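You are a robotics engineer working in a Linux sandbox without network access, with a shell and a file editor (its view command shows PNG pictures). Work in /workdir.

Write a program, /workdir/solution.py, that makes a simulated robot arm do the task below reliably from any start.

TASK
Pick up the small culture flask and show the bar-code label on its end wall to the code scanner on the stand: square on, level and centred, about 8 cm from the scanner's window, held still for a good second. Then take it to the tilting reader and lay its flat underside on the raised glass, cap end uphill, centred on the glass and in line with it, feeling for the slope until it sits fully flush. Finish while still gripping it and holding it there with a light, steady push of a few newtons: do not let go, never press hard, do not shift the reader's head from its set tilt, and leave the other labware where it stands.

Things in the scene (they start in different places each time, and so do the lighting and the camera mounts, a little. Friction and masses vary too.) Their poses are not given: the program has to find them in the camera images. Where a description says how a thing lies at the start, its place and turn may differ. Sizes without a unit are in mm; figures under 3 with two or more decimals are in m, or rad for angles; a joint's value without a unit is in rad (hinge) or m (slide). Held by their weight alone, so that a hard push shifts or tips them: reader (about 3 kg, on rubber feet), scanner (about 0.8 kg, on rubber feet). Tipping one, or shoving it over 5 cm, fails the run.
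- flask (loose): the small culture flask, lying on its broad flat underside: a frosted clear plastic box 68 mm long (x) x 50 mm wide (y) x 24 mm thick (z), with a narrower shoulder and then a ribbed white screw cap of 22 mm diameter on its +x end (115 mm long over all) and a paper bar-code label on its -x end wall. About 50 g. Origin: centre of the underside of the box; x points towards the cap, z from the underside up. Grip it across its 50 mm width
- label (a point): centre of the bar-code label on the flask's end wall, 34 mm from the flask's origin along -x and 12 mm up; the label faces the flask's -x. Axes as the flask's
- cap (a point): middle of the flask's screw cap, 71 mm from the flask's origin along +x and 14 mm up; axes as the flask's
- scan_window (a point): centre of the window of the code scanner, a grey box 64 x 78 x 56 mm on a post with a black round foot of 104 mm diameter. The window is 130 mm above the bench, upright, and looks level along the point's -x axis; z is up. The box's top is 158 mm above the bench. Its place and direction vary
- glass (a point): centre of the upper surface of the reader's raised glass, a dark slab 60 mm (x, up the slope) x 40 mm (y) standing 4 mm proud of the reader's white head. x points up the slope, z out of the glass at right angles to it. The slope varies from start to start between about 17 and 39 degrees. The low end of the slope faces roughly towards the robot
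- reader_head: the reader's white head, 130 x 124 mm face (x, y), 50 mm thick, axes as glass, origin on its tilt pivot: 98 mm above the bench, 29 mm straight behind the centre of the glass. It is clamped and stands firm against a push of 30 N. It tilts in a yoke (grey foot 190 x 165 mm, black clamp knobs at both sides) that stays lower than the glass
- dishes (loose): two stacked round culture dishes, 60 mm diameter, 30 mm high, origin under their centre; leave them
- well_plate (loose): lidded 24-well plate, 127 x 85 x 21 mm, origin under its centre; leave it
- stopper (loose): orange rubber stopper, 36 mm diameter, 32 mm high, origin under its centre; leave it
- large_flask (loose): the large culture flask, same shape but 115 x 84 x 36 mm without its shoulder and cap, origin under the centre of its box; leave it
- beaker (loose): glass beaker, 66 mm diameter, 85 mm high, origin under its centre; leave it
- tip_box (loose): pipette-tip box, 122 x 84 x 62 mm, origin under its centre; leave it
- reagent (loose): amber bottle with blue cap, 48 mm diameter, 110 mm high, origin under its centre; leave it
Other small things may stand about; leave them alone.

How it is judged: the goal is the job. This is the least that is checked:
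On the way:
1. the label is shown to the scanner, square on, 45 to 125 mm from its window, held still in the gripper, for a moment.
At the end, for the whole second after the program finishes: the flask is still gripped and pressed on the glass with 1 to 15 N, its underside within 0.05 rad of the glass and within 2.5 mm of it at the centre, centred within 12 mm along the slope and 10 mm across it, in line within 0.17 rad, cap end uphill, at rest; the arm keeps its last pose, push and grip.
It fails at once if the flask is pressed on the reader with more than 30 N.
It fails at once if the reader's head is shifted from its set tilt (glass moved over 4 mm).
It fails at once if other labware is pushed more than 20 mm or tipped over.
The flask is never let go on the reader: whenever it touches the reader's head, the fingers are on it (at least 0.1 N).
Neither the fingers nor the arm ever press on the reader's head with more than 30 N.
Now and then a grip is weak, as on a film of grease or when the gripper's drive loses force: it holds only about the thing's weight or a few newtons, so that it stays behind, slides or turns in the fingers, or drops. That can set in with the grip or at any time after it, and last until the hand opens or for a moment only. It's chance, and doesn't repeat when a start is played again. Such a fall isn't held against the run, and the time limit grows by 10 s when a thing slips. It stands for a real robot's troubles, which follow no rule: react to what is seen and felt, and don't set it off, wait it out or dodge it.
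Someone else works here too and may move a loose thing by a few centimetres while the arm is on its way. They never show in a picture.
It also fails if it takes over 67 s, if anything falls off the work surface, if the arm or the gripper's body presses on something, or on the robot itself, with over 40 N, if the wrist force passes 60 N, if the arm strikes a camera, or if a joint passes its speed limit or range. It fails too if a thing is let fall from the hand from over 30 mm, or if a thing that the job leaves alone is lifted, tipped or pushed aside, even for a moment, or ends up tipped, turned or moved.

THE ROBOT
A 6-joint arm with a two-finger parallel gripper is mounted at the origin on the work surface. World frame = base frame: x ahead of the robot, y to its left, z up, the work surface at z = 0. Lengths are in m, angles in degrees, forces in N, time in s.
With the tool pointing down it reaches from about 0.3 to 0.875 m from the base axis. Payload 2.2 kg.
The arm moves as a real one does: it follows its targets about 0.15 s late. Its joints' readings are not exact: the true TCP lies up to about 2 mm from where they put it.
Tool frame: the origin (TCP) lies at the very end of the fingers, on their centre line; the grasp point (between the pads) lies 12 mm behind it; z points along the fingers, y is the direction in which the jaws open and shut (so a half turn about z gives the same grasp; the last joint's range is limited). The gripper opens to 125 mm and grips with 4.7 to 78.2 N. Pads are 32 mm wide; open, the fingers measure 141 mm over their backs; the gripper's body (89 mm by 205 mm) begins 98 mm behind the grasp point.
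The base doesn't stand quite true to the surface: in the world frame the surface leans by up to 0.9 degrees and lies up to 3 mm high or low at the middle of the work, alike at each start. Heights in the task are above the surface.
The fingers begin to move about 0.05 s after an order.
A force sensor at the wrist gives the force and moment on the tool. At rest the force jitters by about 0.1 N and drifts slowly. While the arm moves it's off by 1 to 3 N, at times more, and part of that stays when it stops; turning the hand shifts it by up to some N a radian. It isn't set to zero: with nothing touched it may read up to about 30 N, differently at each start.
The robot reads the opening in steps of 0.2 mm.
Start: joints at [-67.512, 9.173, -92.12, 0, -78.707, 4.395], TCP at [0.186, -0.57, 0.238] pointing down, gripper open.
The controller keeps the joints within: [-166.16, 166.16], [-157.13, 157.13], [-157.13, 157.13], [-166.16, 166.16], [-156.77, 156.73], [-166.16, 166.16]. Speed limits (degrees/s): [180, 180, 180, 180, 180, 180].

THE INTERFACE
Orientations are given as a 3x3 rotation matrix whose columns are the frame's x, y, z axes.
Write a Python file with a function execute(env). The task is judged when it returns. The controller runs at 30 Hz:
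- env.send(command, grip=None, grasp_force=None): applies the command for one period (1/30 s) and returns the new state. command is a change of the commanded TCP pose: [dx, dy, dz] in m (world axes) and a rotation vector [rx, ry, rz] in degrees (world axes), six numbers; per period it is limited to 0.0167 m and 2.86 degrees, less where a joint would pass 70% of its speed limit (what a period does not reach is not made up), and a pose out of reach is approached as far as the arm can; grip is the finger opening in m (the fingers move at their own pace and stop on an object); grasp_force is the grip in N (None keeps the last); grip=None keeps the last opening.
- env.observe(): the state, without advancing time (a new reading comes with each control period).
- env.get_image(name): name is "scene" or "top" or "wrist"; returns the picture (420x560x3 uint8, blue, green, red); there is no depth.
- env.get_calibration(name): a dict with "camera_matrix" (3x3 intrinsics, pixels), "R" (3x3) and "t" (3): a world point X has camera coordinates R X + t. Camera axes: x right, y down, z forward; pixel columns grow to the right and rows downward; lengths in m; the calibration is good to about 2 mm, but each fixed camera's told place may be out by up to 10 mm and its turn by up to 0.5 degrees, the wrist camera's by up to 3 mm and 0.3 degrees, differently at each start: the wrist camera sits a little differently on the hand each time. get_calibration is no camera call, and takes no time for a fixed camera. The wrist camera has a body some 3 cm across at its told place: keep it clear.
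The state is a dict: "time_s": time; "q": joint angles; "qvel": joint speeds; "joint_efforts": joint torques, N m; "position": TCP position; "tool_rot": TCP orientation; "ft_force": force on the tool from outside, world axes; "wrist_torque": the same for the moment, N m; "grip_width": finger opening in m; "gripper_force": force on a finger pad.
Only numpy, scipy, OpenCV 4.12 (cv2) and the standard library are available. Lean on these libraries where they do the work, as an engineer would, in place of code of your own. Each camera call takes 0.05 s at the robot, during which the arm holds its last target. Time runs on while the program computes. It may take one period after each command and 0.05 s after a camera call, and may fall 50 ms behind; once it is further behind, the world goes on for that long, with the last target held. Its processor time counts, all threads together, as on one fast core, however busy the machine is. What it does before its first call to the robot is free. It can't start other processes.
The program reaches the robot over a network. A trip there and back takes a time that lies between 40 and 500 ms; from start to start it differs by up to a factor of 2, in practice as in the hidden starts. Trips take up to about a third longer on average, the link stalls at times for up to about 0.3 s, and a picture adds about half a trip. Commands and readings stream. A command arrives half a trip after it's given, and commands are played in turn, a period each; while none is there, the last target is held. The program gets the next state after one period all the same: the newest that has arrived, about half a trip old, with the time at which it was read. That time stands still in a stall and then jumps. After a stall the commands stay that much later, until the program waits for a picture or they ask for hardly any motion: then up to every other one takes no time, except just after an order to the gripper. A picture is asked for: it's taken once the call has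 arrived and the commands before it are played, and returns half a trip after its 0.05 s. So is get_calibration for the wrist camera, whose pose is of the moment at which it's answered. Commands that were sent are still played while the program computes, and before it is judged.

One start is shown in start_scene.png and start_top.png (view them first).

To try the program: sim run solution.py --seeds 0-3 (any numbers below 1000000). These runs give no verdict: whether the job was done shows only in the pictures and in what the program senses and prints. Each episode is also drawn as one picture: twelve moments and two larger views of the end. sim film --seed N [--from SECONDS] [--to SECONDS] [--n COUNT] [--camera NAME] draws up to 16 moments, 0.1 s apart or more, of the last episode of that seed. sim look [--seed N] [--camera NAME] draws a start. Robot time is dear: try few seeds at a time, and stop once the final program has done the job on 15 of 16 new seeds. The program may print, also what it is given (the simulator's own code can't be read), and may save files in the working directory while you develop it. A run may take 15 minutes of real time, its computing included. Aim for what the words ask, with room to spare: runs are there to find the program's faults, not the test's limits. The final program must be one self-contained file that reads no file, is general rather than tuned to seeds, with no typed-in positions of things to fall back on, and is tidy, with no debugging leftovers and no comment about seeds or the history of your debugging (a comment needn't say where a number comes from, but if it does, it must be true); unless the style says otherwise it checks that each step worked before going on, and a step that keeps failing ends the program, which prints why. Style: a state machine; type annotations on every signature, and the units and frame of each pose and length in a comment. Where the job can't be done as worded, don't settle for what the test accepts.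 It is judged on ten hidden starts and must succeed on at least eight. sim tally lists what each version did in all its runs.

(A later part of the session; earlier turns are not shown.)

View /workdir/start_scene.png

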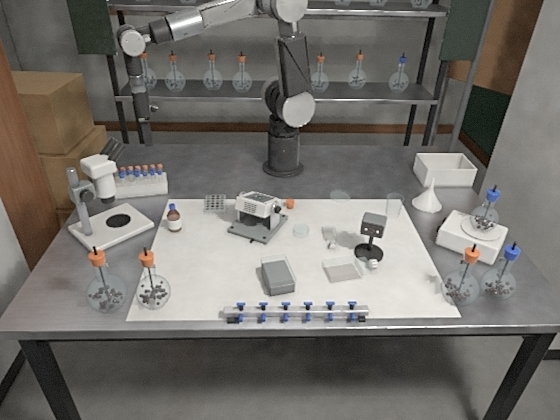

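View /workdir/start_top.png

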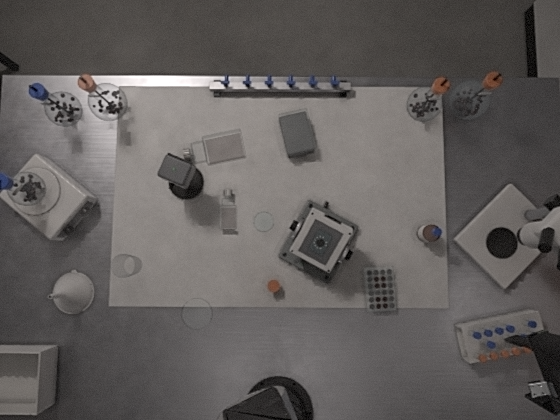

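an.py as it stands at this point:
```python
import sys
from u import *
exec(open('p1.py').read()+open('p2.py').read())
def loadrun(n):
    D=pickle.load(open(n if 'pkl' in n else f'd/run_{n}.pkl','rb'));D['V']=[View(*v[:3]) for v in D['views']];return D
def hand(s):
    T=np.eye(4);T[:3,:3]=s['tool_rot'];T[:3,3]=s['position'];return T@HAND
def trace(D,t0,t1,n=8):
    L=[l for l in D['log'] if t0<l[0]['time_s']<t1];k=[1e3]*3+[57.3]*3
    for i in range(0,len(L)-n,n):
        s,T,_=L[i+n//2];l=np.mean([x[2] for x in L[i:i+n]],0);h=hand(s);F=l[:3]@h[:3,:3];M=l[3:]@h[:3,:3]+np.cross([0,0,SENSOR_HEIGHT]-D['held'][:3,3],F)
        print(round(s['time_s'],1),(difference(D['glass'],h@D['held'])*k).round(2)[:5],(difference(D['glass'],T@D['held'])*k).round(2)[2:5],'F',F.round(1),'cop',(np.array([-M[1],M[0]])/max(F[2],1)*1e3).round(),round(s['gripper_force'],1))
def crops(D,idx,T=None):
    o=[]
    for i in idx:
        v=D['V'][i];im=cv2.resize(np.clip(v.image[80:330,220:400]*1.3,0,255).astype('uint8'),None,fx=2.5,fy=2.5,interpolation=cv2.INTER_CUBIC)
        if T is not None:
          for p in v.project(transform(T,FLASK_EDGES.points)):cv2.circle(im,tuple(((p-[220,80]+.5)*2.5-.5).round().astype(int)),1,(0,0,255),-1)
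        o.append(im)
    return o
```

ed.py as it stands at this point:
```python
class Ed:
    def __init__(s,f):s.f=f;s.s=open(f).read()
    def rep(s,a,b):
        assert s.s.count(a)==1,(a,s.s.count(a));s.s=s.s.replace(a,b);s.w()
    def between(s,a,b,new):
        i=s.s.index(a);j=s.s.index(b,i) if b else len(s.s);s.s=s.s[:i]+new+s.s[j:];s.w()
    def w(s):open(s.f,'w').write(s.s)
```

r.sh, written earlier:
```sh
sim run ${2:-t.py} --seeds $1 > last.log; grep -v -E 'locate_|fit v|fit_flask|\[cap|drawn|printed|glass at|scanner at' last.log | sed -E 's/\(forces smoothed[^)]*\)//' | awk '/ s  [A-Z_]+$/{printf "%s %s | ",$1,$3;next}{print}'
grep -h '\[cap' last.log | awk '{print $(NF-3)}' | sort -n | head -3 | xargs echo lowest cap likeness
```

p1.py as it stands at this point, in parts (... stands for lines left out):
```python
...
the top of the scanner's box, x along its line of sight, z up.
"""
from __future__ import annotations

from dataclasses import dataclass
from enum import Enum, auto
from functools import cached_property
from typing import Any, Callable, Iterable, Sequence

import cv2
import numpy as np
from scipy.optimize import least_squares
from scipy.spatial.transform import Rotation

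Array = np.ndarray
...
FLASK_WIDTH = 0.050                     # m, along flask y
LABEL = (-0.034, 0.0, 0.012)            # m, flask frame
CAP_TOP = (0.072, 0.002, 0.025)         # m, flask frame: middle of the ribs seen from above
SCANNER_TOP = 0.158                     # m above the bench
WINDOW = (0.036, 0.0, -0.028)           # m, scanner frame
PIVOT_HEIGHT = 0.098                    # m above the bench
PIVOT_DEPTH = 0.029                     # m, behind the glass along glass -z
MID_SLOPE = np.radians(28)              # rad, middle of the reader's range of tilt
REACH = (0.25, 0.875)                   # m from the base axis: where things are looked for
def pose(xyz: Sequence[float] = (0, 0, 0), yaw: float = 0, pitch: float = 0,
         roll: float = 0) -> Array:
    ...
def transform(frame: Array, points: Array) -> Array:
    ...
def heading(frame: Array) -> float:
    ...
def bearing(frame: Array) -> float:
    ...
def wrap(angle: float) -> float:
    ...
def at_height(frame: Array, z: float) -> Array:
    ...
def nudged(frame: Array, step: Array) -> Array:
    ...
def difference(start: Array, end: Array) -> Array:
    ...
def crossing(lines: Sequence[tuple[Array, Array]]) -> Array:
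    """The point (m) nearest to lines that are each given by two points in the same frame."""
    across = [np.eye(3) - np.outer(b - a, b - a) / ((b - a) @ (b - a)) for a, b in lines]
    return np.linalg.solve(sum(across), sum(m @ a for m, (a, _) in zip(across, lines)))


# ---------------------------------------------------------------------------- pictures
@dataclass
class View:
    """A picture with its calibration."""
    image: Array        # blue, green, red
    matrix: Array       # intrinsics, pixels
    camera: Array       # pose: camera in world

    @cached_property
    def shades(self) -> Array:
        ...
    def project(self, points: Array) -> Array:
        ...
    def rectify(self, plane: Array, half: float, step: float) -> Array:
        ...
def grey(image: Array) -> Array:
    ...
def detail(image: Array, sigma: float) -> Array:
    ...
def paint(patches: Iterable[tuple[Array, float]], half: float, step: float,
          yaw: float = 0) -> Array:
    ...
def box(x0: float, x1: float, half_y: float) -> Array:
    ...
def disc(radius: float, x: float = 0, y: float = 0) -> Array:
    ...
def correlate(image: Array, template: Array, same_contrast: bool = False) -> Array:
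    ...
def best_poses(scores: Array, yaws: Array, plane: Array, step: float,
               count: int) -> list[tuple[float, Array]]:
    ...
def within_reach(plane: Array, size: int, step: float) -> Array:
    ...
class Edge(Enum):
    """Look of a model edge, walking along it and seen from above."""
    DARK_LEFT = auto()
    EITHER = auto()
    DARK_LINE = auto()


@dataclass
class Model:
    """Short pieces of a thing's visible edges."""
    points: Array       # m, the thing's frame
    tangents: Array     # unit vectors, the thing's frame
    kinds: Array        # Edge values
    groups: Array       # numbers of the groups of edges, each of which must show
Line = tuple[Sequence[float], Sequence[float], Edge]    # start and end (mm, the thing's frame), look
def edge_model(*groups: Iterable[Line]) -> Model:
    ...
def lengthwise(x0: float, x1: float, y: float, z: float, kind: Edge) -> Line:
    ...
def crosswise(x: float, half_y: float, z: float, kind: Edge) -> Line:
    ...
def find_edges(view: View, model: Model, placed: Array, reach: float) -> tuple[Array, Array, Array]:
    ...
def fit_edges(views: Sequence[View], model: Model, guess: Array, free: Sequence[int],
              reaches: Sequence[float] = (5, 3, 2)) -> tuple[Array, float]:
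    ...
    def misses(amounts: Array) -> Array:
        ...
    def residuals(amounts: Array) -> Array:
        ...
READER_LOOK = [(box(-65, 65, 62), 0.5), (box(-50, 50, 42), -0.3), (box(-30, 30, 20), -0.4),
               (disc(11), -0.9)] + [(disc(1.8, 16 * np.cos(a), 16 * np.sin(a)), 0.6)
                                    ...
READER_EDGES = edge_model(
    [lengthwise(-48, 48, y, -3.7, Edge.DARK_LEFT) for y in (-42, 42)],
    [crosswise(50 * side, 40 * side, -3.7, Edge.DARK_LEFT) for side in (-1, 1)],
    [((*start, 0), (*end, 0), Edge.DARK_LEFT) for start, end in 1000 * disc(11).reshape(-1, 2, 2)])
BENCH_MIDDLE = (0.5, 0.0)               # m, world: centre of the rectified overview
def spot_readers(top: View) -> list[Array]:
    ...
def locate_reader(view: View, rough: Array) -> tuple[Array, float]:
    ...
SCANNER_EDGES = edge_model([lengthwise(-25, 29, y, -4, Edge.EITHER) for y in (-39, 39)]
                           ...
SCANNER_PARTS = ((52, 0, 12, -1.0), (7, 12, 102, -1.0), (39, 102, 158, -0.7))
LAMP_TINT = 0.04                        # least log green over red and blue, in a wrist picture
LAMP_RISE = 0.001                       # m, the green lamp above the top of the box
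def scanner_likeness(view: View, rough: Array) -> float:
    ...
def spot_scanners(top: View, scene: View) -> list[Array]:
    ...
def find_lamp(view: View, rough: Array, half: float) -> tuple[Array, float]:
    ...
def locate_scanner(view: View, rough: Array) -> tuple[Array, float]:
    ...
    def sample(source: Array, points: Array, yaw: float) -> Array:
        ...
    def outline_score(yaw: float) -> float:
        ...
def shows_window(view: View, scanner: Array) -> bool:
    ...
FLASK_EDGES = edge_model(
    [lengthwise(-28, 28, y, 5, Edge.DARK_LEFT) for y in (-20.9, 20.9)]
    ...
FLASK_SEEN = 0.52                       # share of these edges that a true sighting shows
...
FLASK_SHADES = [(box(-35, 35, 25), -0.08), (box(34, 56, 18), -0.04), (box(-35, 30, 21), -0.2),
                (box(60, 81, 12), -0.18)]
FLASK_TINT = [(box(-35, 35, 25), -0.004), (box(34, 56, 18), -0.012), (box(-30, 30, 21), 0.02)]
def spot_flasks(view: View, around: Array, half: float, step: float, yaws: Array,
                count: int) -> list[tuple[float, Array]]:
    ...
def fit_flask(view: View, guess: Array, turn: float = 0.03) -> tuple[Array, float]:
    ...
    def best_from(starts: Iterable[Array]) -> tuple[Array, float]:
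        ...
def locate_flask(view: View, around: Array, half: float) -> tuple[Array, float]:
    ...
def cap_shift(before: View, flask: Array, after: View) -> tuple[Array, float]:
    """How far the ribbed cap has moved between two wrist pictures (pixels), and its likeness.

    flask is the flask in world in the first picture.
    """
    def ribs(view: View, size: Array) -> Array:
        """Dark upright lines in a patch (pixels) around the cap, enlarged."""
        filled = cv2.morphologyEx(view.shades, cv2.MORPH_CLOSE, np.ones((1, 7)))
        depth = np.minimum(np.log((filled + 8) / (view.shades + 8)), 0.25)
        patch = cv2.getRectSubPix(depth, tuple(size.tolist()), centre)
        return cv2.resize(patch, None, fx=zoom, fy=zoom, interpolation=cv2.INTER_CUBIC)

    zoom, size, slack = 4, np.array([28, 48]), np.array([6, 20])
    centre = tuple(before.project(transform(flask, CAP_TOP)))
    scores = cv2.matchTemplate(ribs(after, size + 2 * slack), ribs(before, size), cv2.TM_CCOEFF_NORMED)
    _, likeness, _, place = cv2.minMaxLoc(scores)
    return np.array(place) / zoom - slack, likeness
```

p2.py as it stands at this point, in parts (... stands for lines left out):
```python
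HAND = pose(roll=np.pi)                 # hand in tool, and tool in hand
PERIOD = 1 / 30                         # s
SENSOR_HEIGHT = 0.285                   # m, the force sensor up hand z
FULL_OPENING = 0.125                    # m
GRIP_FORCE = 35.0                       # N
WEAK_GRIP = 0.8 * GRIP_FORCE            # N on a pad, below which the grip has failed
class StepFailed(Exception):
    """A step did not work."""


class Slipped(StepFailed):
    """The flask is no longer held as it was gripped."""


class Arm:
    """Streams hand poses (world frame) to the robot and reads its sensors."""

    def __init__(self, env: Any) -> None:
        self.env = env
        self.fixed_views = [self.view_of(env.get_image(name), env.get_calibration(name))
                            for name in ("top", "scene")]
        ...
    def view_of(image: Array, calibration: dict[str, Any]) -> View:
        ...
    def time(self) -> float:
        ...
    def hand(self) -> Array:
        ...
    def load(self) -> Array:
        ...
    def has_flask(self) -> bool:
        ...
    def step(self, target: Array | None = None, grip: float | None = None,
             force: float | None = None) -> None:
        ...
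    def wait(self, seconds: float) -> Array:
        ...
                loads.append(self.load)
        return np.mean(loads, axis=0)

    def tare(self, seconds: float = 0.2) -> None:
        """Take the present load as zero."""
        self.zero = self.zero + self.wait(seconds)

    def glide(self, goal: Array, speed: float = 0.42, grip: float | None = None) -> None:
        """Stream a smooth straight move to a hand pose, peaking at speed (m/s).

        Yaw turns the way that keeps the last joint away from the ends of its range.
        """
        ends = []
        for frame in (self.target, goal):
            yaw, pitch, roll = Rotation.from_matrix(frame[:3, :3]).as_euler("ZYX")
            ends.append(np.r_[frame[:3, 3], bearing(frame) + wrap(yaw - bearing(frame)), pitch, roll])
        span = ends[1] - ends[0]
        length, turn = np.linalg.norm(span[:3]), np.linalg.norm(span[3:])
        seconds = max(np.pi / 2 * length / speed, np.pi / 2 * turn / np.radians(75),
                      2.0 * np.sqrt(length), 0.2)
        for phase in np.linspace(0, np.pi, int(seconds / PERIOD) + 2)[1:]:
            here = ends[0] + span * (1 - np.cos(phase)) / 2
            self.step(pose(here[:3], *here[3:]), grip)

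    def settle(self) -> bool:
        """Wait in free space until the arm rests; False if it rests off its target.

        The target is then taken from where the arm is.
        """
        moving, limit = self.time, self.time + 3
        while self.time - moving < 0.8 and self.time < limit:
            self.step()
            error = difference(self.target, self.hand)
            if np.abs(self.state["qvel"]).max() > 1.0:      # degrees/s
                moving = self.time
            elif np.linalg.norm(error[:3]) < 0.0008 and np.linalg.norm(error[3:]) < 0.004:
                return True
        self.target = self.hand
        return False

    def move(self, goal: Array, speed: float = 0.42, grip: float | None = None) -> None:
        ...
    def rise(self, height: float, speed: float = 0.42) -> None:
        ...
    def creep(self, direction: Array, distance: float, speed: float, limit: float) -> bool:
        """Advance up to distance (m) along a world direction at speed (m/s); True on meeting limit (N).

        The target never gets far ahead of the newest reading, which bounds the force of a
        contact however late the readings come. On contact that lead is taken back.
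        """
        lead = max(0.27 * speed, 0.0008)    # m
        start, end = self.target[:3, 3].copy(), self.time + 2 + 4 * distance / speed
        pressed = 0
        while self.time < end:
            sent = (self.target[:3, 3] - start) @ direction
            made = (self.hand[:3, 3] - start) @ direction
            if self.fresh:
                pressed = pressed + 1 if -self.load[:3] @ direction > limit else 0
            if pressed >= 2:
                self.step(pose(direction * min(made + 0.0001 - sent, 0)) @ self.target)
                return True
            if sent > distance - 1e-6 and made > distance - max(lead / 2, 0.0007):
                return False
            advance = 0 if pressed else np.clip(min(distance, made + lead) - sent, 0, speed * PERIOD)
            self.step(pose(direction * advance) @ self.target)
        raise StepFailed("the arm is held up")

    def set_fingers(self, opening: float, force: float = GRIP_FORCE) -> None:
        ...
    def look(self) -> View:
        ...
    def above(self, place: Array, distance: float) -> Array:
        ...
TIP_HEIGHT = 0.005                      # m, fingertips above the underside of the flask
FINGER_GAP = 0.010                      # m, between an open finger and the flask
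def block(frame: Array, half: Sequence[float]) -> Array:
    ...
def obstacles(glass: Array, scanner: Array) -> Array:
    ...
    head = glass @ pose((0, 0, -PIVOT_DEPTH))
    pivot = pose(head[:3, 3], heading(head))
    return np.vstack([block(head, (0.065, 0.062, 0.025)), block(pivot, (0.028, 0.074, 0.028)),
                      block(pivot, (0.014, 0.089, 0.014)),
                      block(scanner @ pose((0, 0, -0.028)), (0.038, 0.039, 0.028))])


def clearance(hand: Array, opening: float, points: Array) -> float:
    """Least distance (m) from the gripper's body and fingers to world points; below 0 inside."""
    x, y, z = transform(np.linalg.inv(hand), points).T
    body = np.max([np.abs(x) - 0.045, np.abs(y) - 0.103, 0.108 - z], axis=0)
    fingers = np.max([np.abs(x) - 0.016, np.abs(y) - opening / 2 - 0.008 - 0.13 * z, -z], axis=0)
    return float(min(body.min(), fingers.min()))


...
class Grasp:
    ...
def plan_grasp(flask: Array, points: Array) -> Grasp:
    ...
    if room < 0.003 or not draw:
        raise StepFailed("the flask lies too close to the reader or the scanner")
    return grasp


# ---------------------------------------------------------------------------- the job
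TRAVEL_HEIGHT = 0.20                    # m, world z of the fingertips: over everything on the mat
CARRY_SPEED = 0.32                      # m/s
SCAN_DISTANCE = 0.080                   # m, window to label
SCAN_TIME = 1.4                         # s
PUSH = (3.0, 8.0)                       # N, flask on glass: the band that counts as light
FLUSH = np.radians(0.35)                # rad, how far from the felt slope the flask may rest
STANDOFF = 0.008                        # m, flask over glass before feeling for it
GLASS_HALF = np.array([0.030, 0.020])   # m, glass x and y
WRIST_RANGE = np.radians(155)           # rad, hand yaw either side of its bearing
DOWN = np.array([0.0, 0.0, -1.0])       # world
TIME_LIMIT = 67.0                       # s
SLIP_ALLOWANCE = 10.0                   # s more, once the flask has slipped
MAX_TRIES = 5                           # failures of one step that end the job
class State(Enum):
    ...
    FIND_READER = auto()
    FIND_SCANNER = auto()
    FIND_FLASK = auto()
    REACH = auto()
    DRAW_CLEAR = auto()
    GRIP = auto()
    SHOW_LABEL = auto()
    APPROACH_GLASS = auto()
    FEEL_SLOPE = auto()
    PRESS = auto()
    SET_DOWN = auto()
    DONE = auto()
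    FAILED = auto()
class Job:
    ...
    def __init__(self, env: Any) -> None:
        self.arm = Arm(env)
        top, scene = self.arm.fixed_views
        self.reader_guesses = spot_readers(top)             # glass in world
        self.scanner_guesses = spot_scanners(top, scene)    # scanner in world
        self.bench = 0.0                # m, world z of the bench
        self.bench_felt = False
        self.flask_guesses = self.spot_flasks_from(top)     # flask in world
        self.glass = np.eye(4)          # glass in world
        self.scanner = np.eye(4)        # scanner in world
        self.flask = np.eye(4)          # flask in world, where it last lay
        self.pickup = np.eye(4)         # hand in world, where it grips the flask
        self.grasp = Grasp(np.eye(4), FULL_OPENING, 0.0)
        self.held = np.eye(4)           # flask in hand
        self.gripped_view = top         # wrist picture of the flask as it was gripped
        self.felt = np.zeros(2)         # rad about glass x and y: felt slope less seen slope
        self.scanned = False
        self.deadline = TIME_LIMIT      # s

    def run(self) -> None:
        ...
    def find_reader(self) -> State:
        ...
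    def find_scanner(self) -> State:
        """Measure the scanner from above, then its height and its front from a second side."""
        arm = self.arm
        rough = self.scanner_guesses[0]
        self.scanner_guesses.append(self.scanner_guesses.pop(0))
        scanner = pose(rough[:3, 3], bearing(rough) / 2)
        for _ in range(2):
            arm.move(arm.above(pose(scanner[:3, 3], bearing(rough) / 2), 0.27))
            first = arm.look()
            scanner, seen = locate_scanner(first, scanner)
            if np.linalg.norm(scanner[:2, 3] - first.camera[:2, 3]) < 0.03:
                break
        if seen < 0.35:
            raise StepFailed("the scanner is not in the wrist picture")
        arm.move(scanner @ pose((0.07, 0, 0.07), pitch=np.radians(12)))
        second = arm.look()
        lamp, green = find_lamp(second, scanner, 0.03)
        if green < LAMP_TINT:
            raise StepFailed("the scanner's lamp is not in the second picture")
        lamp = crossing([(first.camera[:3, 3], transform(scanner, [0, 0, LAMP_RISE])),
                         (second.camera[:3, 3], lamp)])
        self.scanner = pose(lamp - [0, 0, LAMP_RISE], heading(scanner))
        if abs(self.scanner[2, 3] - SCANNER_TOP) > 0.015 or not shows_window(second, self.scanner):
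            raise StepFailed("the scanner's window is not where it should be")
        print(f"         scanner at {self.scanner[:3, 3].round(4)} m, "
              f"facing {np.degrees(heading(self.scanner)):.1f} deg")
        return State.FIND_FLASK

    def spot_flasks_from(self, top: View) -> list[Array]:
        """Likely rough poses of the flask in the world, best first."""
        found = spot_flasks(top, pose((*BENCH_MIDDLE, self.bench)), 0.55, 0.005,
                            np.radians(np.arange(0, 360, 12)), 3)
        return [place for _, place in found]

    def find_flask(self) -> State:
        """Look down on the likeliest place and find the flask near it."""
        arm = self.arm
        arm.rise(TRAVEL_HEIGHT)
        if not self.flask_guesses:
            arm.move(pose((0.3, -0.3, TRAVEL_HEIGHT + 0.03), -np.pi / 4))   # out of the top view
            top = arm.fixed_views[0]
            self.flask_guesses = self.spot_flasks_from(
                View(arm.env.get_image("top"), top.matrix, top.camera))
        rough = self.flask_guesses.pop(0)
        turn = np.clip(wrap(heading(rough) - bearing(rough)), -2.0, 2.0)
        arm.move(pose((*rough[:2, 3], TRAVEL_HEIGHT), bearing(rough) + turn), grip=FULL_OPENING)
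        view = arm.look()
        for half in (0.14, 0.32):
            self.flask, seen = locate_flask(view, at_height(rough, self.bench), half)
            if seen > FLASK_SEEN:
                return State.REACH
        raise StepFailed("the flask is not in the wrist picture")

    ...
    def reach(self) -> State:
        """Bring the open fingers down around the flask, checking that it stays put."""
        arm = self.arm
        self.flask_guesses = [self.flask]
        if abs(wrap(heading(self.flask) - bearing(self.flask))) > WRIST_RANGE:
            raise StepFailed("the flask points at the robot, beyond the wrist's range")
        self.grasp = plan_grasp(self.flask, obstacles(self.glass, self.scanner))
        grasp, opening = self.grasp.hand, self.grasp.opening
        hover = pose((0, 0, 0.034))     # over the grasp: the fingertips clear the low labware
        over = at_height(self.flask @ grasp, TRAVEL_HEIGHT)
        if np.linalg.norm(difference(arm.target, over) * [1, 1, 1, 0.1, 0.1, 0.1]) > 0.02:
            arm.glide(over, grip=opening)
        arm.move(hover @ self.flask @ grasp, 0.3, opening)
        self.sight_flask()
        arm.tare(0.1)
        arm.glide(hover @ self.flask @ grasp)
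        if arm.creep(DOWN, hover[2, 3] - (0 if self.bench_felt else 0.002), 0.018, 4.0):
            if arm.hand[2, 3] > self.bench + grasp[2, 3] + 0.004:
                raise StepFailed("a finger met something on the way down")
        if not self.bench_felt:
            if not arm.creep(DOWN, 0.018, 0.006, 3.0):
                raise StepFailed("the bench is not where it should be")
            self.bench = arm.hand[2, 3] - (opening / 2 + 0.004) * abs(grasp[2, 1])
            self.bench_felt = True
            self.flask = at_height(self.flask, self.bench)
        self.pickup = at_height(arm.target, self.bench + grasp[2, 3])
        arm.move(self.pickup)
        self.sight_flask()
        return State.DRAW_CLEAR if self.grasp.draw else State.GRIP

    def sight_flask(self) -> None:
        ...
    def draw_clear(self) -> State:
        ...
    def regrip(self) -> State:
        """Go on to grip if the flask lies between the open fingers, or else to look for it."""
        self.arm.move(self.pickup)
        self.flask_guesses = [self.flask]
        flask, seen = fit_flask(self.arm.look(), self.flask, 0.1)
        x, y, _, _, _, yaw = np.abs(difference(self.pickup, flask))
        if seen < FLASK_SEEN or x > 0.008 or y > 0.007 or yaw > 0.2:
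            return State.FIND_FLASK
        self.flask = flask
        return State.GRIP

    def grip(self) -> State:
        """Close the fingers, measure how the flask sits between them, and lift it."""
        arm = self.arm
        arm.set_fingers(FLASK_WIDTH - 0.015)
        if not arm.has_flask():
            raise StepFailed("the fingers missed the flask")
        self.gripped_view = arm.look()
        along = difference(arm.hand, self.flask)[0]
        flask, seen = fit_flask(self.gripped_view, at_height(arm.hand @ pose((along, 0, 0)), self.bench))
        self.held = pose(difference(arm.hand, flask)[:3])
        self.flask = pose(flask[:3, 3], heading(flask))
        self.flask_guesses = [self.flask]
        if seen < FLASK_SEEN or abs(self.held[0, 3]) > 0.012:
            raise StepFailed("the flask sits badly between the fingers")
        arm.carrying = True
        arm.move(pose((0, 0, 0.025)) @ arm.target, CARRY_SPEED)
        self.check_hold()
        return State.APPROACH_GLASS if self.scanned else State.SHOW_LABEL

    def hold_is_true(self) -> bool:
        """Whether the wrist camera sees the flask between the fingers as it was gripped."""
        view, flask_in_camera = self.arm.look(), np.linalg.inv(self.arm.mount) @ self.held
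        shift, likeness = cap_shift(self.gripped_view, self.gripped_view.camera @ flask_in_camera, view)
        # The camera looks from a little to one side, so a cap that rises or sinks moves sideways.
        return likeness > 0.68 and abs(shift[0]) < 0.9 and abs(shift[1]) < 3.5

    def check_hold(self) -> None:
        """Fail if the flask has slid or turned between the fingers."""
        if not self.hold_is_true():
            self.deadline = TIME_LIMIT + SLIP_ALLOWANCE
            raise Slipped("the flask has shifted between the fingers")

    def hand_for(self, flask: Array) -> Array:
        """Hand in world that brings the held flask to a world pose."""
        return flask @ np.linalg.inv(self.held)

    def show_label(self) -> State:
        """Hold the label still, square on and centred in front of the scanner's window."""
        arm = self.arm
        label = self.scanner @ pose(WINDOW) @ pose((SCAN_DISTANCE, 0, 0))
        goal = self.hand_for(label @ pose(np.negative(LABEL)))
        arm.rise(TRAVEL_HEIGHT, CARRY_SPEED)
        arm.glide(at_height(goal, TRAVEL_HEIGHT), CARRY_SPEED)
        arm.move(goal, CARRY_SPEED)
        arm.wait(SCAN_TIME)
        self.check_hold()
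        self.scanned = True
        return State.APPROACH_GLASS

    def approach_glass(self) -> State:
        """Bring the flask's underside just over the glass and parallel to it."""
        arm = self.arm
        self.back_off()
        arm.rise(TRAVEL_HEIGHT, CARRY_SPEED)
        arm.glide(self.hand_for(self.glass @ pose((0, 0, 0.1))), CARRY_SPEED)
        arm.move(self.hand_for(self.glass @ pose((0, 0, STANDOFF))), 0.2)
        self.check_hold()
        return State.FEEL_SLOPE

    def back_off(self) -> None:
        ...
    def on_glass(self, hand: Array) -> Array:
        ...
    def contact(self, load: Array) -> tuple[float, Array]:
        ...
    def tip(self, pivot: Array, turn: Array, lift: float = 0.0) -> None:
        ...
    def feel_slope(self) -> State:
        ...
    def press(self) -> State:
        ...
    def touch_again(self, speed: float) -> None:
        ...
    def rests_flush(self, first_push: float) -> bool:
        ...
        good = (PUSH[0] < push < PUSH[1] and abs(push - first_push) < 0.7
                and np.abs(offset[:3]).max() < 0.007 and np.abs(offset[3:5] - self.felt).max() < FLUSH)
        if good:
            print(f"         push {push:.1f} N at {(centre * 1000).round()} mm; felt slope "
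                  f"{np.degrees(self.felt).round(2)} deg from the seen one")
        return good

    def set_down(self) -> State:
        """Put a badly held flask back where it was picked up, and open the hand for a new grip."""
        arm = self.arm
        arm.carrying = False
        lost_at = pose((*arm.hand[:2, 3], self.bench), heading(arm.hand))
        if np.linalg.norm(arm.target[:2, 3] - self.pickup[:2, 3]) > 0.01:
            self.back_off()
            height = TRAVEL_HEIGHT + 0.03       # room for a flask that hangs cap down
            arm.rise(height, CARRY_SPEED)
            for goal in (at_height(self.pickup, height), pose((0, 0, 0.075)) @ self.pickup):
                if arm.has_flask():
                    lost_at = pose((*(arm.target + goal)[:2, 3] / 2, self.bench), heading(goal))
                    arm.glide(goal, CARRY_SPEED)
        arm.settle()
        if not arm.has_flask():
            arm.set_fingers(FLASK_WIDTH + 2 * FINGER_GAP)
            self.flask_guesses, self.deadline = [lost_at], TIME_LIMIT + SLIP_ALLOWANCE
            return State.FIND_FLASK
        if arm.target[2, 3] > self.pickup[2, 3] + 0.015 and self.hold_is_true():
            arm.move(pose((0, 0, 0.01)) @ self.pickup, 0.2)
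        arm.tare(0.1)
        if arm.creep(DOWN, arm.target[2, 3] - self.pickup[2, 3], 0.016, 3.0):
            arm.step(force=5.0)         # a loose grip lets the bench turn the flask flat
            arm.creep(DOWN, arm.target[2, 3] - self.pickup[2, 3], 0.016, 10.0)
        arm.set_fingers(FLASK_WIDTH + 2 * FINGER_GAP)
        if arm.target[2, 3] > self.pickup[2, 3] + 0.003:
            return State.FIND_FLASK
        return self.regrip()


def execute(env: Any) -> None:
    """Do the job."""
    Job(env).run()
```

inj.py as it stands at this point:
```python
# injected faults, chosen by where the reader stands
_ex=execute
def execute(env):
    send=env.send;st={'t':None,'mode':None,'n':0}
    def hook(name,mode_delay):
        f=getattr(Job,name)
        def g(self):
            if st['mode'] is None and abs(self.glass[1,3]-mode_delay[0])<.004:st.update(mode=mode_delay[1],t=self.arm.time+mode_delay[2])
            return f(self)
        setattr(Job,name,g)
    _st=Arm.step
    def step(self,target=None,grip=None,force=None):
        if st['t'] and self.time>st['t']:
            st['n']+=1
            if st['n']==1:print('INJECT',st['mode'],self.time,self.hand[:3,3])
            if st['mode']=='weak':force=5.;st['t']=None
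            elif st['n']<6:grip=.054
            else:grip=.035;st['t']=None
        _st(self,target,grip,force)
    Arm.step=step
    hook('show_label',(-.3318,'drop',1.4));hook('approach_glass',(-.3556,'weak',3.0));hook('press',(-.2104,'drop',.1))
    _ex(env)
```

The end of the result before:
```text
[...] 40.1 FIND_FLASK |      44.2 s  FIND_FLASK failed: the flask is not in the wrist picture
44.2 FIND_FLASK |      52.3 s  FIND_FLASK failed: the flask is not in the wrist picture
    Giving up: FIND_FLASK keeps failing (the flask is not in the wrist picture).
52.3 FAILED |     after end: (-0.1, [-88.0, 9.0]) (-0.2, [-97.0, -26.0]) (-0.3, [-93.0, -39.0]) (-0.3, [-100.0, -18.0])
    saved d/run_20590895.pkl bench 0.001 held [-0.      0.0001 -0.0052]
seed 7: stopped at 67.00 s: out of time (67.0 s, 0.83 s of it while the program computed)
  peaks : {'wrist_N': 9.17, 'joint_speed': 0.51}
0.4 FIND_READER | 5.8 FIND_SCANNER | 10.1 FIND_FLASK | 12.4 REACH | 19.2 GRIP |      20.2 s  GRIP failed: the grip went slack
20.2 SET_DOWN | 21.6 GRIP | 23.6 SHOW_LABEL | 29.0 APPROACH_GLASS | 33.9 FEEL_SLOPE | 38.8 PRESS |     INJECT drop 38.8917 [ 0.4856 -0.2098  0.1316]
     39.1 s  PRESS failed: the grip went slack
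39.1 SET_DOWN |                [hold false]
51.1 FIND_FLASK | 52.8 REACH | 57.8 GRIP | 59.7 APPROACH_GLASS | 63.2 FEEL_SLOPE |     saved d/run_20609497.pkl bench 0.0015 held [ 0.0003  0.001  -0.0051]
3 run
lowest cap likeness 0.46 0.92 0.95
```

```bash
cd /workdir; sed -n '/seed 3: ran/,/seed 7/p' last.log | grep -E 'fit_flask|FIND_F' | head -40; ls -t pics | head -3; python3 - <<'E'
from an import *
D=loadrun('20590895');D7=loadrun('20609497')
print([(i,round(v[3],1)) for i,v in enumerate(D['views'])],[(i,round(v[3],1)) for i,v in enumerate(D7['views'])])
i=[k for k,v in enumerate(D['views']) if v[3]>29][0];j=[k for k,v in enumerate(D7['views']) if v[3]>39.1][0]
cv2.imwrite('a.png',grid([cv2.resize(x.image[:340],None,fx=1.5,fy=1.5,interpolation=2) for x in D['V'][i:i+2]+D7['V'][j:j+2]],2))
print([(round(s['time_s'],1),round(s['position'][2],3),round(l[2],1)) for s,_,l in D7['log'][::8] if 39<s['time_s']<52])
E
```

View /workdir/a.png

```text
     10.4 s  FIND_FLASK
               [fit_flask v4 seen 0.74 at [624.7416 113.3192   0.    ] yaw -53.9 cpu 0.16]
               [fit_flask v5 seen 0.83 at [624.3231 113.9212   0.    ] yaw -54.0 cpu 0.07]
               [fit_flask v6 seen 0.87 at [624.5151 113.835    0.9699] yaw -54.0 cpu 0.11]
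               [fit_flask v7 seen 0.79 at [624.5049 113.9771   0.9699] yaw -54.3 cpu 0.08]
               [fit_flask v8 seen 0.80 at [624.226  113.9196   0.9699] yaw -54.1 cpu 0.10]
               [fit_flask v9 seen 0.76 at [624.4986 113.9687   0.9699] yaw -54.3 cpu 0.08]
               [fit_flask v10 seen 0.87 at [624.5299 113.9114   0.9699] yaw -54.1 cpu 0.16]
               [fit_flask v11 seen 0.77 at [624.6477 113.9126   0.9699] yaw -54.2 cpu 0.12]
     29.4 s  FIND_FLASK
               [fit_flask v13 seen 0.46 at [550.2905 312.0294   0.9699] yaw -175.1 cpu 0.28]
               [fit_flask v13 seen 0.00 at [745.2573 272.6747   0.9699] yaw -161.6 cpu 0.30]
               [fit_flask v13 seen 0.00 at [750.1931 274.3025   0.9699] yaw 18.3 cpu 0.36]
     30.6 s  FIND_FLASK failed: the flask is not in the wrist picture
     30.6 s  FIND_FLASK
               [fit_flask v14 seen 0.00 at [270.7761 161.2603   0.9699] yaw 89.8 cpu 0.28]
               [fit_flask v14 seen 0.00 at [270.89   307.5246   0.9699] yaw -90.0 cpu 0.22]
               [fit_flask v14 seen 0.00 at [270.89   307.5246   0.9699] yaw -90.0 cpu 0.19]
     37.1 s  FIND_FLASK failed: the flask is not in the wrist picture
     37.1 s  FIND_FLASK
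               [fit_flask v15 seen 0.00 at [760.8225 282.7999   0.9699] yaw -161.6 cpu 0.22]
               [fit_flask v15 seen 0.00 at [760.8225 282.7999   0.9699] yaw -161.6 cpu 0.23]
     40.1 s  FIND_FLASK failed: the flask is not in the wrist picture
     40.1 s  FIND_FLASK
               [fit_flask v16 seen 0.23 at [447.268  320.3089   0.9699] yaw -20.9 cpu 0.14]
               [fit_flask v16 seen 0.00 at [528.6635 157.5831   0.9699] yaw 91.0 cpu 0.17]
               [fit_flask v16 seen 0.00 at [540.0473 313.3962   0.9699] yaw -3.5 cpu 0.24]
               [fit_flask v16 seen 0.00 at [271.3599 306.1562   0.9699] yaw -90.0 cpu 0.20]
               [fit_flask v16 seen 0.23 at [447.268  320.3089   0.9699] yaw -20.9 cpu 0.19]
     44.2 s  FIND_FLASK failed: the flask is not in the wrist picture
     44.2 s  FIND_FLASK
               [fit_flask v17 seen 0.00 at [270.7441 161.3153   0.9699] yaw 89.9 cpu 0.27]
               [fit_flask v17 seen 0.00 at [270.8586 307.5446   0.9699] yaw -90.0 cpu 0.28]
               [fit_flask v17 seen 0.00 at [270.8586 307.5446   0.9699] yaw -90.0 cpu 0.25]
     52.3 s  FIND_FLASK failed: the flask is not in the wrist picture
    Giving up: FIND_FLASK keeps failing (the flask is not in the wrist picture).
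film_29_7.png
film_29_3.png
film_29_0.png
[(0, 4.0), (1, 5.3), (2, 8.8), (3, 10.4), (4, 12.5), (5, 14.8), (6, 19.6), (7, 20.5), (8, 22.0), (9, 22.9), (10, 24.4), (11, 25.4), (12, 26.2), (13, 30.6), (14, 37.1), (15, 40.1), (16, 44.2), (17, 52.3)] [(0, 3.9), (1, 5.4), (2, 8.4), (3, 10.1), (4, 12.4), (5, 14.4), (6, 19.2), (7, 20.1), (8, 21.6), (9, 22.7), (10, 23.6), (11, 29.0), (12, 33.9), (13, 42.8), (14, 51.1), (15, 52.8), (16, 54.6), (17, 57.8), (18, 58.8), (19, 59.7), (20, 63.2)]
[(39.2, np.float64(0.131), np.float64(1.1)), (39.5, np.float64(0.143), np.float64(-0.2)), (39.7, np.float64(0.185), np.float64(1.9)), (40.0, np.float64(0.204), np.float64(-0.3)), (40.3, np.float64(0.23), np.float64(0.8)), (40.5, np.float64(0.23), np.float64(-0.7)), (40.8, np.float64(0.229), np.float64(0.8)), (41.1, np.float64(0.228), np.float64(0.1)), (41.3, np.float64(0.227), np.float64(1.0)), (41.6, np.float64(0.201), np.float64(1.0)), (41.9, np.float64(0.132), np.float64(-0.9)), (42.1, np.float64(0.084), np.float64(-1.4)), (42.4, np.float64(0.083), np.float64(0.3)), (42.9, np.float64(0.082), np.float64(0.2)), (43.1, np.float64(0.081), np.float64(0.5)), (43.4, np.float64(0.078), np.float64(-0.0)), (43.7, np.float64(0.075), np.float64(-0.5)), (43.9, np.float64(0.073), np.float64(-0.3)), (44.2, np.float64(0.07), np.float64(-0.4)), (44.5, np.float64(0.068), np.float64(0.3)), (44.7, np.float64(0.065), np.float64(-0.2)), (45.0, np.float64(0.062), np.float64(-0.3)), (45.2, np.float64(0.059), np.float64(0.2)), (45.5, np.float64(0.056), np.float64(-0.6)), (45.8, np.float64(0.053), np.float64(-0.2)), (46.1, np.float64(0.05), np.float64(0.3)), (46.3, np.float64(0.047), np.float64(-0.2)), (46.6, np.float64(0.044), np.float64(-0.5)), (46.9, np.float64(0.042), np.float64(-0.0)), (47.1, np.float64(0.039), np.float64(0.1)), (47.4, np.float64(0.035), np.float64(0.4)), (47.7, np.float64(0.033), np.float64(0.1)), (47.9, np.float64(0.03), np.float64(0.3)), (48.2, np.float64(0.027), np.float64(0.1)), (48.5,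 np.float64(0.024), np.float64(0.1)), (48.7, np.float64(0.021), np.float64(0.1)), (49.0, np.float64(0.018), np.float64(0.1)), (49.3, np.float64(0.015), np.float64(-0.4)), (49.5, np.float64(0.012), np.float64(0.1)), (49.8, np.float64(0.009), np.float64(-0.0)), (50.1, np.float64(0.007), np.float64(-0.2)), (50.3, np.float64(0.007), np.float64(0.4)), (50.6, np.float64(0.007), np.float64(0.6)), (50.9, np.float64(0.006), np.float64(0.5)), (51.3, np.float64(0.007), np.float64(-0.4)), (51.6, np.float64(0.047), np.float64(-0.1)), (51.9, np.float64(0.131), np.float64(0.8))]
```

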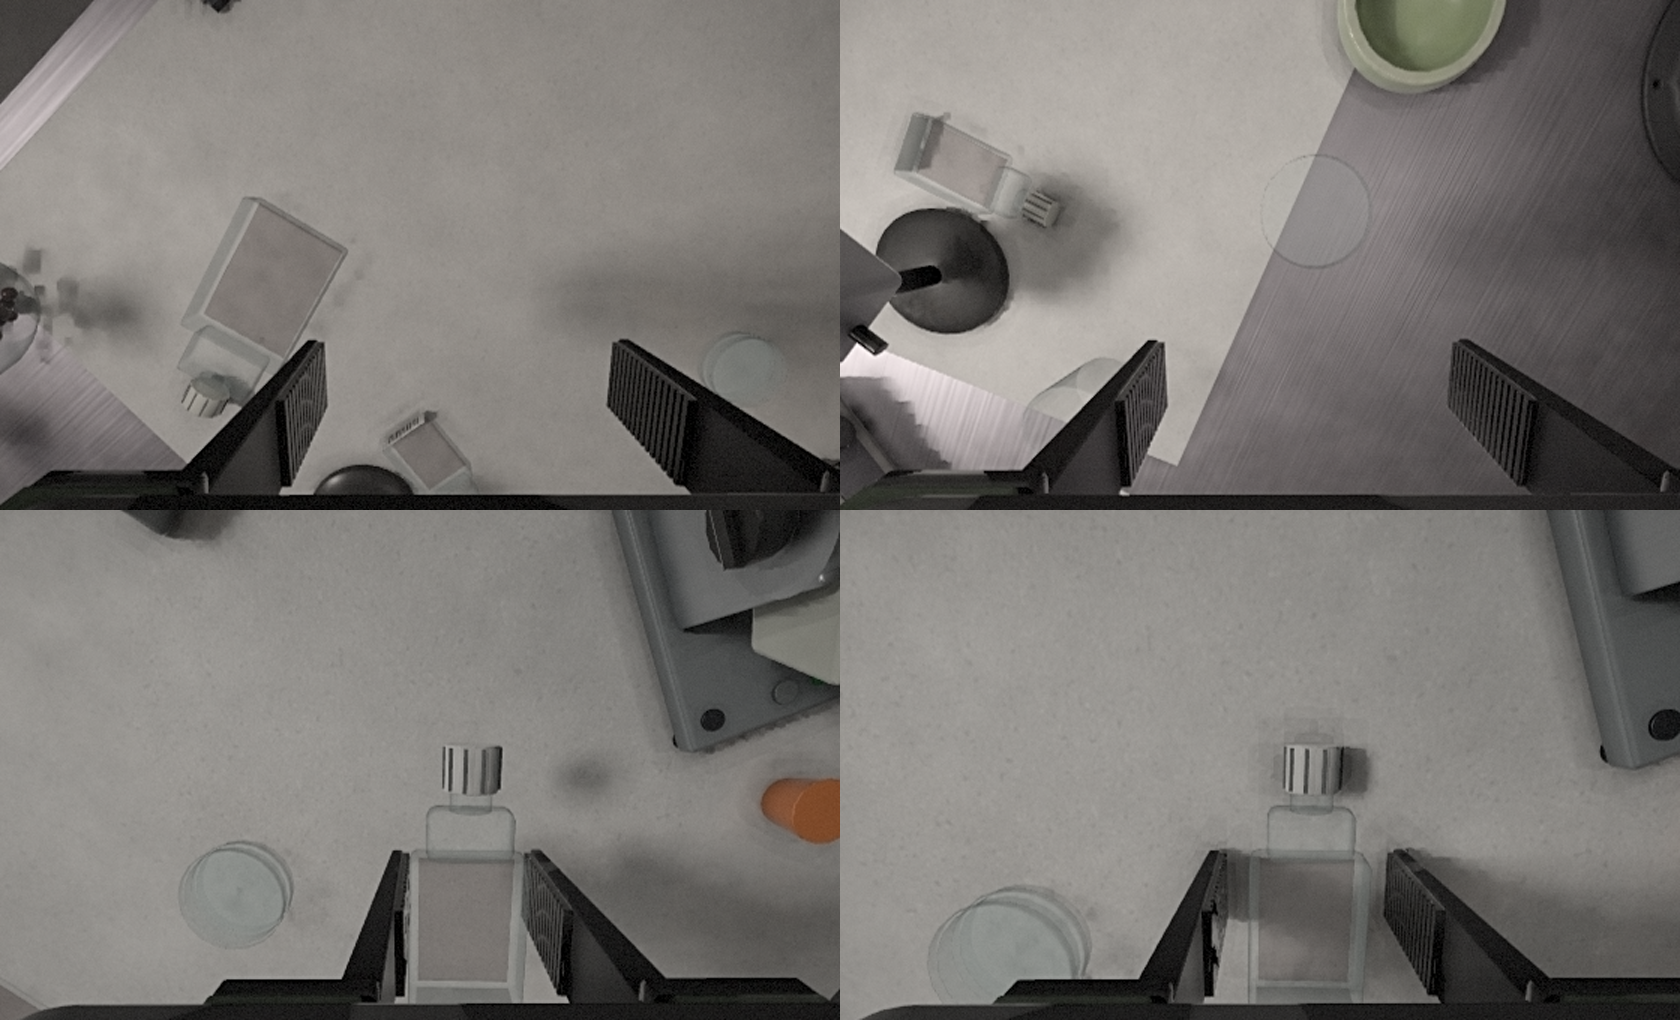

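```bash
cd /workdir; python3 - <<'E'
from an import *
for n,a,b in(('20590895',19.8,24.2),('20609497',19.5,21)):
    D=loadrun(n);print([(round(s['time_s'],1),round(s['grip_width']*1e3),round(s['gripper_force'])) for s,_,l in D['log'][::3] if a<s['time_s']<b])
from ed import Ed
e=Ed('p1.py')
e.rep("np.array([6, 20])","np.array([6, 44])")
e=Ed('p2.py')
e.between("def clearance","@dataclass\nclass Grasp",'''def clearance(hand: Array, opening: float, points: Array, loaded: bool = False) -> float:
    """Least distance (m) from the gripper, and the flask if loaded, to world points; below 0 inside."""
    x, y, z = transform(np.linalg.inv(hand), points).T
    parts = [[np.abs(x) - 0.045, np.abs(y) - 0.103, 0.108 - z],                         # body
             [np.abs(x) - 0.016, np.abs(y) - opening / 2 - 0.008 - 0.13 * z, -z]]       # fingers
    if loaded:
        parts.append([np.abs(x - 0.024) - 0.06, np.abs(y) - FLASK_WIDTH / 2, -TIP_HEIGHT - z])
    return float(np.max(parts, axis=1).min())


''')
e.between("    def glide(","    def settle",'''    def glide(self, goal: Array, speed: float = 0.42, grip: float | None = None) -> None:
        """Stream a smooth straight move to a hand pose, peaking at speed (m/s)."""
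        length = np.linalg.norm(goal[:3, 3] - self.target[:3, 3])
        turn = np.linalg.norm((coordinates(goal) - coordinates(self.target))[3:])
        seconds = max(np.pi / 2 * length / speed, np.pi / 2 * turn / np.radians(75),
                      2.0 * np.sqrt(length), 0.2)
        phases = np.linspace(0, np.pi, int(seconds / PERIOD) + 2)[1:]
        for hand in path(self.target, goal, (1 - np.cos(phases)) / 2):
            self.step(hand, grip)

''')
e.rep("class Arm:",'''def coordinates(hand: Array) -> Array:
    """x, y, z (m, world), yaw, pitch, roll (rad) of a hand pose.

    Yaw is taken within half a turn of the bearing, as the last joint's range demands.
    """
    yaw, pitch, roll = Rotation.from_matrix(hand[:3, :3]).as_euler("ZYX")
    return np.r_[hand[:3, 3], bearing(hand) + wrap(yaw - bearing(hand)), pitch, roll]


def path(start: Array, end: Array, shares: Array) -> Iterator[Array]:
    """Hand poses (world) at shares (0 to 1) of the straight way from start to end."""
    first, last = coordinates(start), coordinates(end)
    for share in shares:
        here = first + share * (last - first)
        yield pose(here[:3], *here[3:])


class Arm:''')
Ed('p1.py').rep("Iterable, Sequence","Iterable, Iterator, Sequence")
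e.rep("max(0.27 * speed, 0.0008)","max(0.3 * speed, 0.0008)")
e.rep("0.002), 0.018, 4.0)","0.002), 0.017, 4.0)")
# carrying
e.rep('''    def show_label(self)''','''    def carry(self, goal: Array) -> None:
        """Start the held flask on its way to over a hand pose (world), as low as is safe."""
        arm = self.arm
        for height in np.linspace(LOWEST_CARRY, TRAVEL_HEIGHT, 3):
            start, end = (at_height(hand, max(hand[2, 3], height)) for hand in (arm.target, goal))
            if all(clearance(hand, FLASK_WIDTH, self.obstacles[::3], True) > 0.03
                   for hand in path(start, end, np.linspace(0, 1, 16))):
                break
        arm.rise(height, CARRY_SPEED)
        arm.glide(end, CARRY_SPEED)

    def show_label(self)''')
e.rep('''        arm.rise(TRAVEL_HEIGHT, CARRY_SPEED)
        arm.glide(at_height(goal, TRAVEL_HEIGHT), CARRY_SPEED)
''','''        self.carry(goal)
''')
e.rep('''        arm.rise(TRAVEL_HEIGHT, CARRY_SPEED)
        arm.glide(self.hand_for(self.glass @ pose((0, 0, 0.1))), CARRY_SPEED)
''','''        self.carry(self.hand_for(self.glass @ pose((0, 0, 0.09))))
''')
e.rep("CARRY_SPEED =","LOWEST_CARRY = 0.135                    # m, the same, over the loose labware only\nCARRY_SPEED =")
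e.rep("obstacles(self.glass, self.scanner))","self.obstacles)")
e.rep("        return State.FIND_FLASK\n\n    def spot_flasks_from","        self.obstacles = obstacles(self.glass, self.scanner)\n        return State.FIND_FLASK\n\n    def spot_flasks_from")
e.rep("        self.flask = np.eye(4)          # flask in world, where it last lay\n","        self.obstacles = np.empty((0, 3))   # m, world: points of the reader and the scanner\n        self.flask = self.flask_guesses[0]  # flask in world, where it last lay\n")
e.between("    def spot_flasks_from","        rough = self.flask_guesses.pop",'''    def guess_flasks(self, overview: View, around: Array, half: float) -> list[Array]:
        """Likely rough poses of the flask within half m of a world pose, best first."""
        found = spot_flasks(overview, at_height(around, self.bench), half, 0.005,
                            np.radians(np.arange(0, 360, 12)), 3)
        return [place for score, place in found if score > found[0][0] - 0.15]

    def find_flask(self) -> State:
        """Look down on the likeliest place and find the flask near it."""
        arm = self.arm
        arm.rise(TRAVEL_HEIGHT)
        if not self.flask_guesses:
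            high = pose((*self.flask[:2, 3], OVERVIEW_HEIGHT), bearing(self.flask))
            arm.move(high @ pose((-0.1, 0, 0)), grip=FULL_OPENING)
            self.flask_guesses = self.guess_flasks(arm.look(), self.flask, 0.4)
''')
e.rep("self.spot_flasks_from(top)     # flask in world","self.guess_flasks(top, pose((*BENCH_MIDDLE, 0)), 0.55)    # flask in world")
e.rep("LOWEST_CARRY =","OVERVIEW_HEIGHT = 0.33                  # m, the same, to look for a lost flask\nLOWEST_CARRY =")
e.between("        view = arm.look()\n        for half in","    # -----",'''        flask, seen = locate_flask(arm.look(), at_height(rough, self.bench), 0.15)
        if seen < FLASK_SEEN:
            raise StepFailed("the flask is not in the wrist picture")
        self.flask = flask
        return State.REACH

''')
e.between("    def hold_is_true","    def hand_for",'''    def slide_in_hand(self) -> tuple[float, bool]:
        """How far (m) the flask has slid along hand x since the grip, and whether it is still level.

        The camera looks from a little to one side, so a cap that rises or sinks moves sideways.
        """
        before, flask_in_camera = self.gripped_view, np.linalg.inv(self.arm.mount) @ self.held
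        (sideways, down), likeness = cap_shift(before, before.camera @ flask_in_camera, self.arm.look())
        slide = -down * transform(flask_in_camera, CAP_TOP)[2] / before.matrix[1, 1]
        return slide, likeness > 0.68 and abs(sideways) < 0.9 + 0.05 * abs(down)

    def check_hold(self) -> None:
        """Fail if the flask has slid or turned between the fingers."""
        slide, level = self.slide_in_hand()
        if not level or abs(slide) > 0.002:
            self.deadline = TIME_LIMIT + SLIP_ALLOWANCE
            raise Slipped("the flask has shifted between the fingers")

''')
e.between("    def set_down","\n\ndef execute",'''    def set_down(self) -> State:
        """Put a badly held flask back where it was picked up, and open the hand for a new grip."""
        arm, opening = self.arm, FLASK_WIDTH + 2 * FINGER_GAP
        arm.carrying = False
        last_held = arm.target
        if np.linalg.norm(arm.target[:2, 3] - self.pickup[:2, 3]) > 0.01:
            self.back_off()
            height = TRAVEL_HEIGHT + 0.03       # m: room for a flask that hangs cap down
            for goal in (at_height(arm.target, height), at_height(self.pickup, height), self.pickup):
                if arm.has_flask():
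                    last_held = (arm.target + goal) / 2
                    arm.glide(at_height(goal, max(goal[2, 3], self.pickup[2, 3] + 0.075)), CARRY_SPEED)
        elif arm.target[2, 3] > self.pickup[2, 3] + 0.08 and arm.has_flask():
            arm.glide(pose((0, 0, 0.075)) @ self.pickup, CARRY_SPEED)
        arm.settle()
        if not arm.has_flask():
            arm.set_fingers(opening)
            self.flask = pose((*last_held[:2, 3], self.bench), heading(self.pickup))
            self.flask_guesses, self.deadline = [self.flask], TIME_LIMIT + SLIP_ALLOWANCE
            return State.FIND_FLASK
        slide = 0.0
        if arm.target[2, 3] > self.pickup[2, 3] + 0.002:
            slide, level = self.slide_in_hand()
            if level:
                arm.move(at_height(self.pickup, min(arm.target[2, 3], self.pickup[2, 3] + 0.009)), 0.2)
            else:
                slide = 0.0
            arm.tare(0.1)
            if arm.creep(DOWN, arm.target[2, 3] - self.pickup[2, 3], 0.016 if level else 0.022, 3.0):
                arm.step(force=5.0)     # a loose grip lets the bench turn the flask flat
                arm.creep(DOWN, arm.target[2, 3] - self.pickup[2, 3], 0.018, 10.0)
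        arm.set_fingers(opening)
        self.flask = self.flask @ pose((slide, 0, 0))
        self.flask_guesses = [self.flask]
        if arm.target[2, 3] > self.pickup[2, 3] + 0.004 or abs(slide) > 0.008:
            return State.FIND_FLASK
        return self.regrip()
''')
e=Ed('dev.py');e.between("_hit=Job","_cs=","")
e=Ed('inj.py');e.rep("hook('show_label',(-.3318,'drop',1.4))","hook('show_label',(-.3318,'drop',1.1));hook('approach_glass',(-.1517,'drop',1.5))");e.rep("(-.3556,'weak',3.0)","(-.3556,'drop',1.7)")
E
cat p1.py p2.py dev.py > t.py; cat t.py inj.py > ti.py; bash r.sh 0,3,7 ti.py
```

```text
[(19.9, 62, 0), (20.0, 53, 0), (20.1, 50, 35), (20.2, 50, 35), (20.3, 50, 35), (20.6, 50, 8), (20.6, 50, 8), (20.8, 50, 8), (20.9, 50, 8), (20.9, 50, 35), (21.1, 56, 0), (21.1, 64, 0), (21.2, 69, 0), (21.4, 70, 0), (21.4, 70, 0), (21.6, 70, 0), (21.6, 70, 0), (21.8, 70, 0), (22.0, 70, 0), (22.1, 70, 0), (22.2, 67, 0), (22.3, 59, 0), (22.4, 50, 0), (22.5, 50, 35), (22.6, 50, 35), (22.7, 50, 12), (23.0, 50, 12), (23.1, 50, 12), (23.2, 50, 12), (23.3, 50, 12), (23.4, 53, 0), (23.5, 61, 0), (23.6, 68, 0), (23.7, 70, 0), (23.8, 70, 0), (23.9, 70, 0), (24.0, 70, 0), (24.1, 70, 0)]
[(19.5, 62, 0), (19.6, 53, 0), (19.7, 50, 35), (19.8, 50, 35), (19.9, 50, 10), (20.2, 50, 10), (20.3, 50, 10), (20.4, 50, 10), (20.5, 50, 10), (20.6, 50, 35), (20.7, 56, 0), (20.8, 64, 0), (20.9, 69, 0), (21.0, 70, 0)]
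seed 0: ran (60.09 s, 1.08 s of it while the program computed)
  peaks : {'wrist_N': 11.47, 'joint_speed': 0.51}
0.5 FIND_READER | 6.1 FIND_SCANNER | 10.6 FIND_FLASK | 12.4 REACH | 19.4 GRIP |      20.4 s  GRIP failed: the grip went slack
20.4 SET_DOWN | 21.7 GRIP |      22.7 s  GRIP failed: the grip went slack
22.7 SET_DOWN | 24.0 GRIP | 26.3 SHOW_LABEL | 30.6 APPROACH_GLASS |     INJECT drop 32.3667 [0.6146 0.0227 0.1636]
     32.6 s  APPROACH_GLASS failed: the grip went slack
32.6 SET_DOWN | 34.6 FIND_FLASK | 36.4 REACH | 42.2 GRIP | 44.3 APPROACH_GLASS | 47.5 FEEL_SLOPE | 52.7 PRESS |              push 4.9 N at [26. -4.] mm; felt slope [ 0.5  -0.45] deg from the seen one
57.5 DONE |     after end: (4.7, [27.0, -1.0]) (4.7, [24.0, -9.0]) (4.7, [24.0, -6.0]) (4.7, [24.0, -6.0])
    saved d/run_20802876.pkl bench 0.0013 held [ 0.0001 -0.0005 -0.0051]
seed 3: stopped at 67.00 s: out of time (67.0 s, 1.32 s of it while the program computed)
  peaks : {'wrist_N': 9.16, 'joint_speed': 0.43}; upsets: ['flask was moved 25 mm at 7.1 s']
0.4 FIND_READER | 5.9 FIND_SCANNER | 10.7 FIND_FLASK | 12.7 REACH | 20.0 GRIP | 21.8 SHOW_LABEL |     INJECT drop 22.9333 [0.63   0.1371 0.1347]
     23.1 s  SHOW_LABEL failed: the grip went slack
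23.1 SET_DOWN | 25.1 FIND_FLASK | 26.3 REACH | 35.2 GRIP | 37.0 SHOW_LABEL | 43.6 APPROACH_GLASS |      48.5 s  APPROACH_GLASS failed: the flask has shifted between the fingers
48.5 SET_DOWN | 57.5 GRIP | 59.3 APPROACH_GLASS |      64.9 s  APPROACH_GLASS failed: the flask has shifted between the fingers
64.9 SET_DOWN |     saved d/run_20815220.pkl bench 0.0009 held [ 0.0003  0.0003 -0.005 ]
seed 7: ran (65.68 s, 1.11 s of it while the program computed)
  peaks : {'wrist_N': 10.47, 'joint_speed': 0.51}
0.4 FIND_READER | 6.0 FIND_SCANNER | 10.4 FIND_FLASK | 12.9 REACH | 19.7 GRIP | 21.5 SHOW_LABEL | 26.4 APPROACH_GLASS | 30.9 FEEL_SLOPE | 35.8 PRESS |     INJECT drop 35.9333 [ 0.4857 -0.2101  0.1315]
     36.1 s  PRESS failed: the grip went slack
36.1 SET_DOWN | 42.3 FIND_FLASK | 44.3 REACH | 49.1 GRIP | 51.0 APPROACH_GLASS | 54.1 FEEL_SLOPE | 59.2 PRESS |              push 4.8 N at [-3. 10.] mm; felt slope [ 0.23 -0.41] deg from the seen one
63.1 DONE |     after end: (4.7, [-2.0, 5.0]) (4.6, [-3.0, 7.0]) (4.4, [-12.0, 6.0]) (4.4, [-5.0, 7.0])
    saved d/run_20814979.pkl bench 0.0015 held [ 0.0001  0.001  -0.0051]
3 run
lowest cap likeness 0.82 0.82 0.84
```

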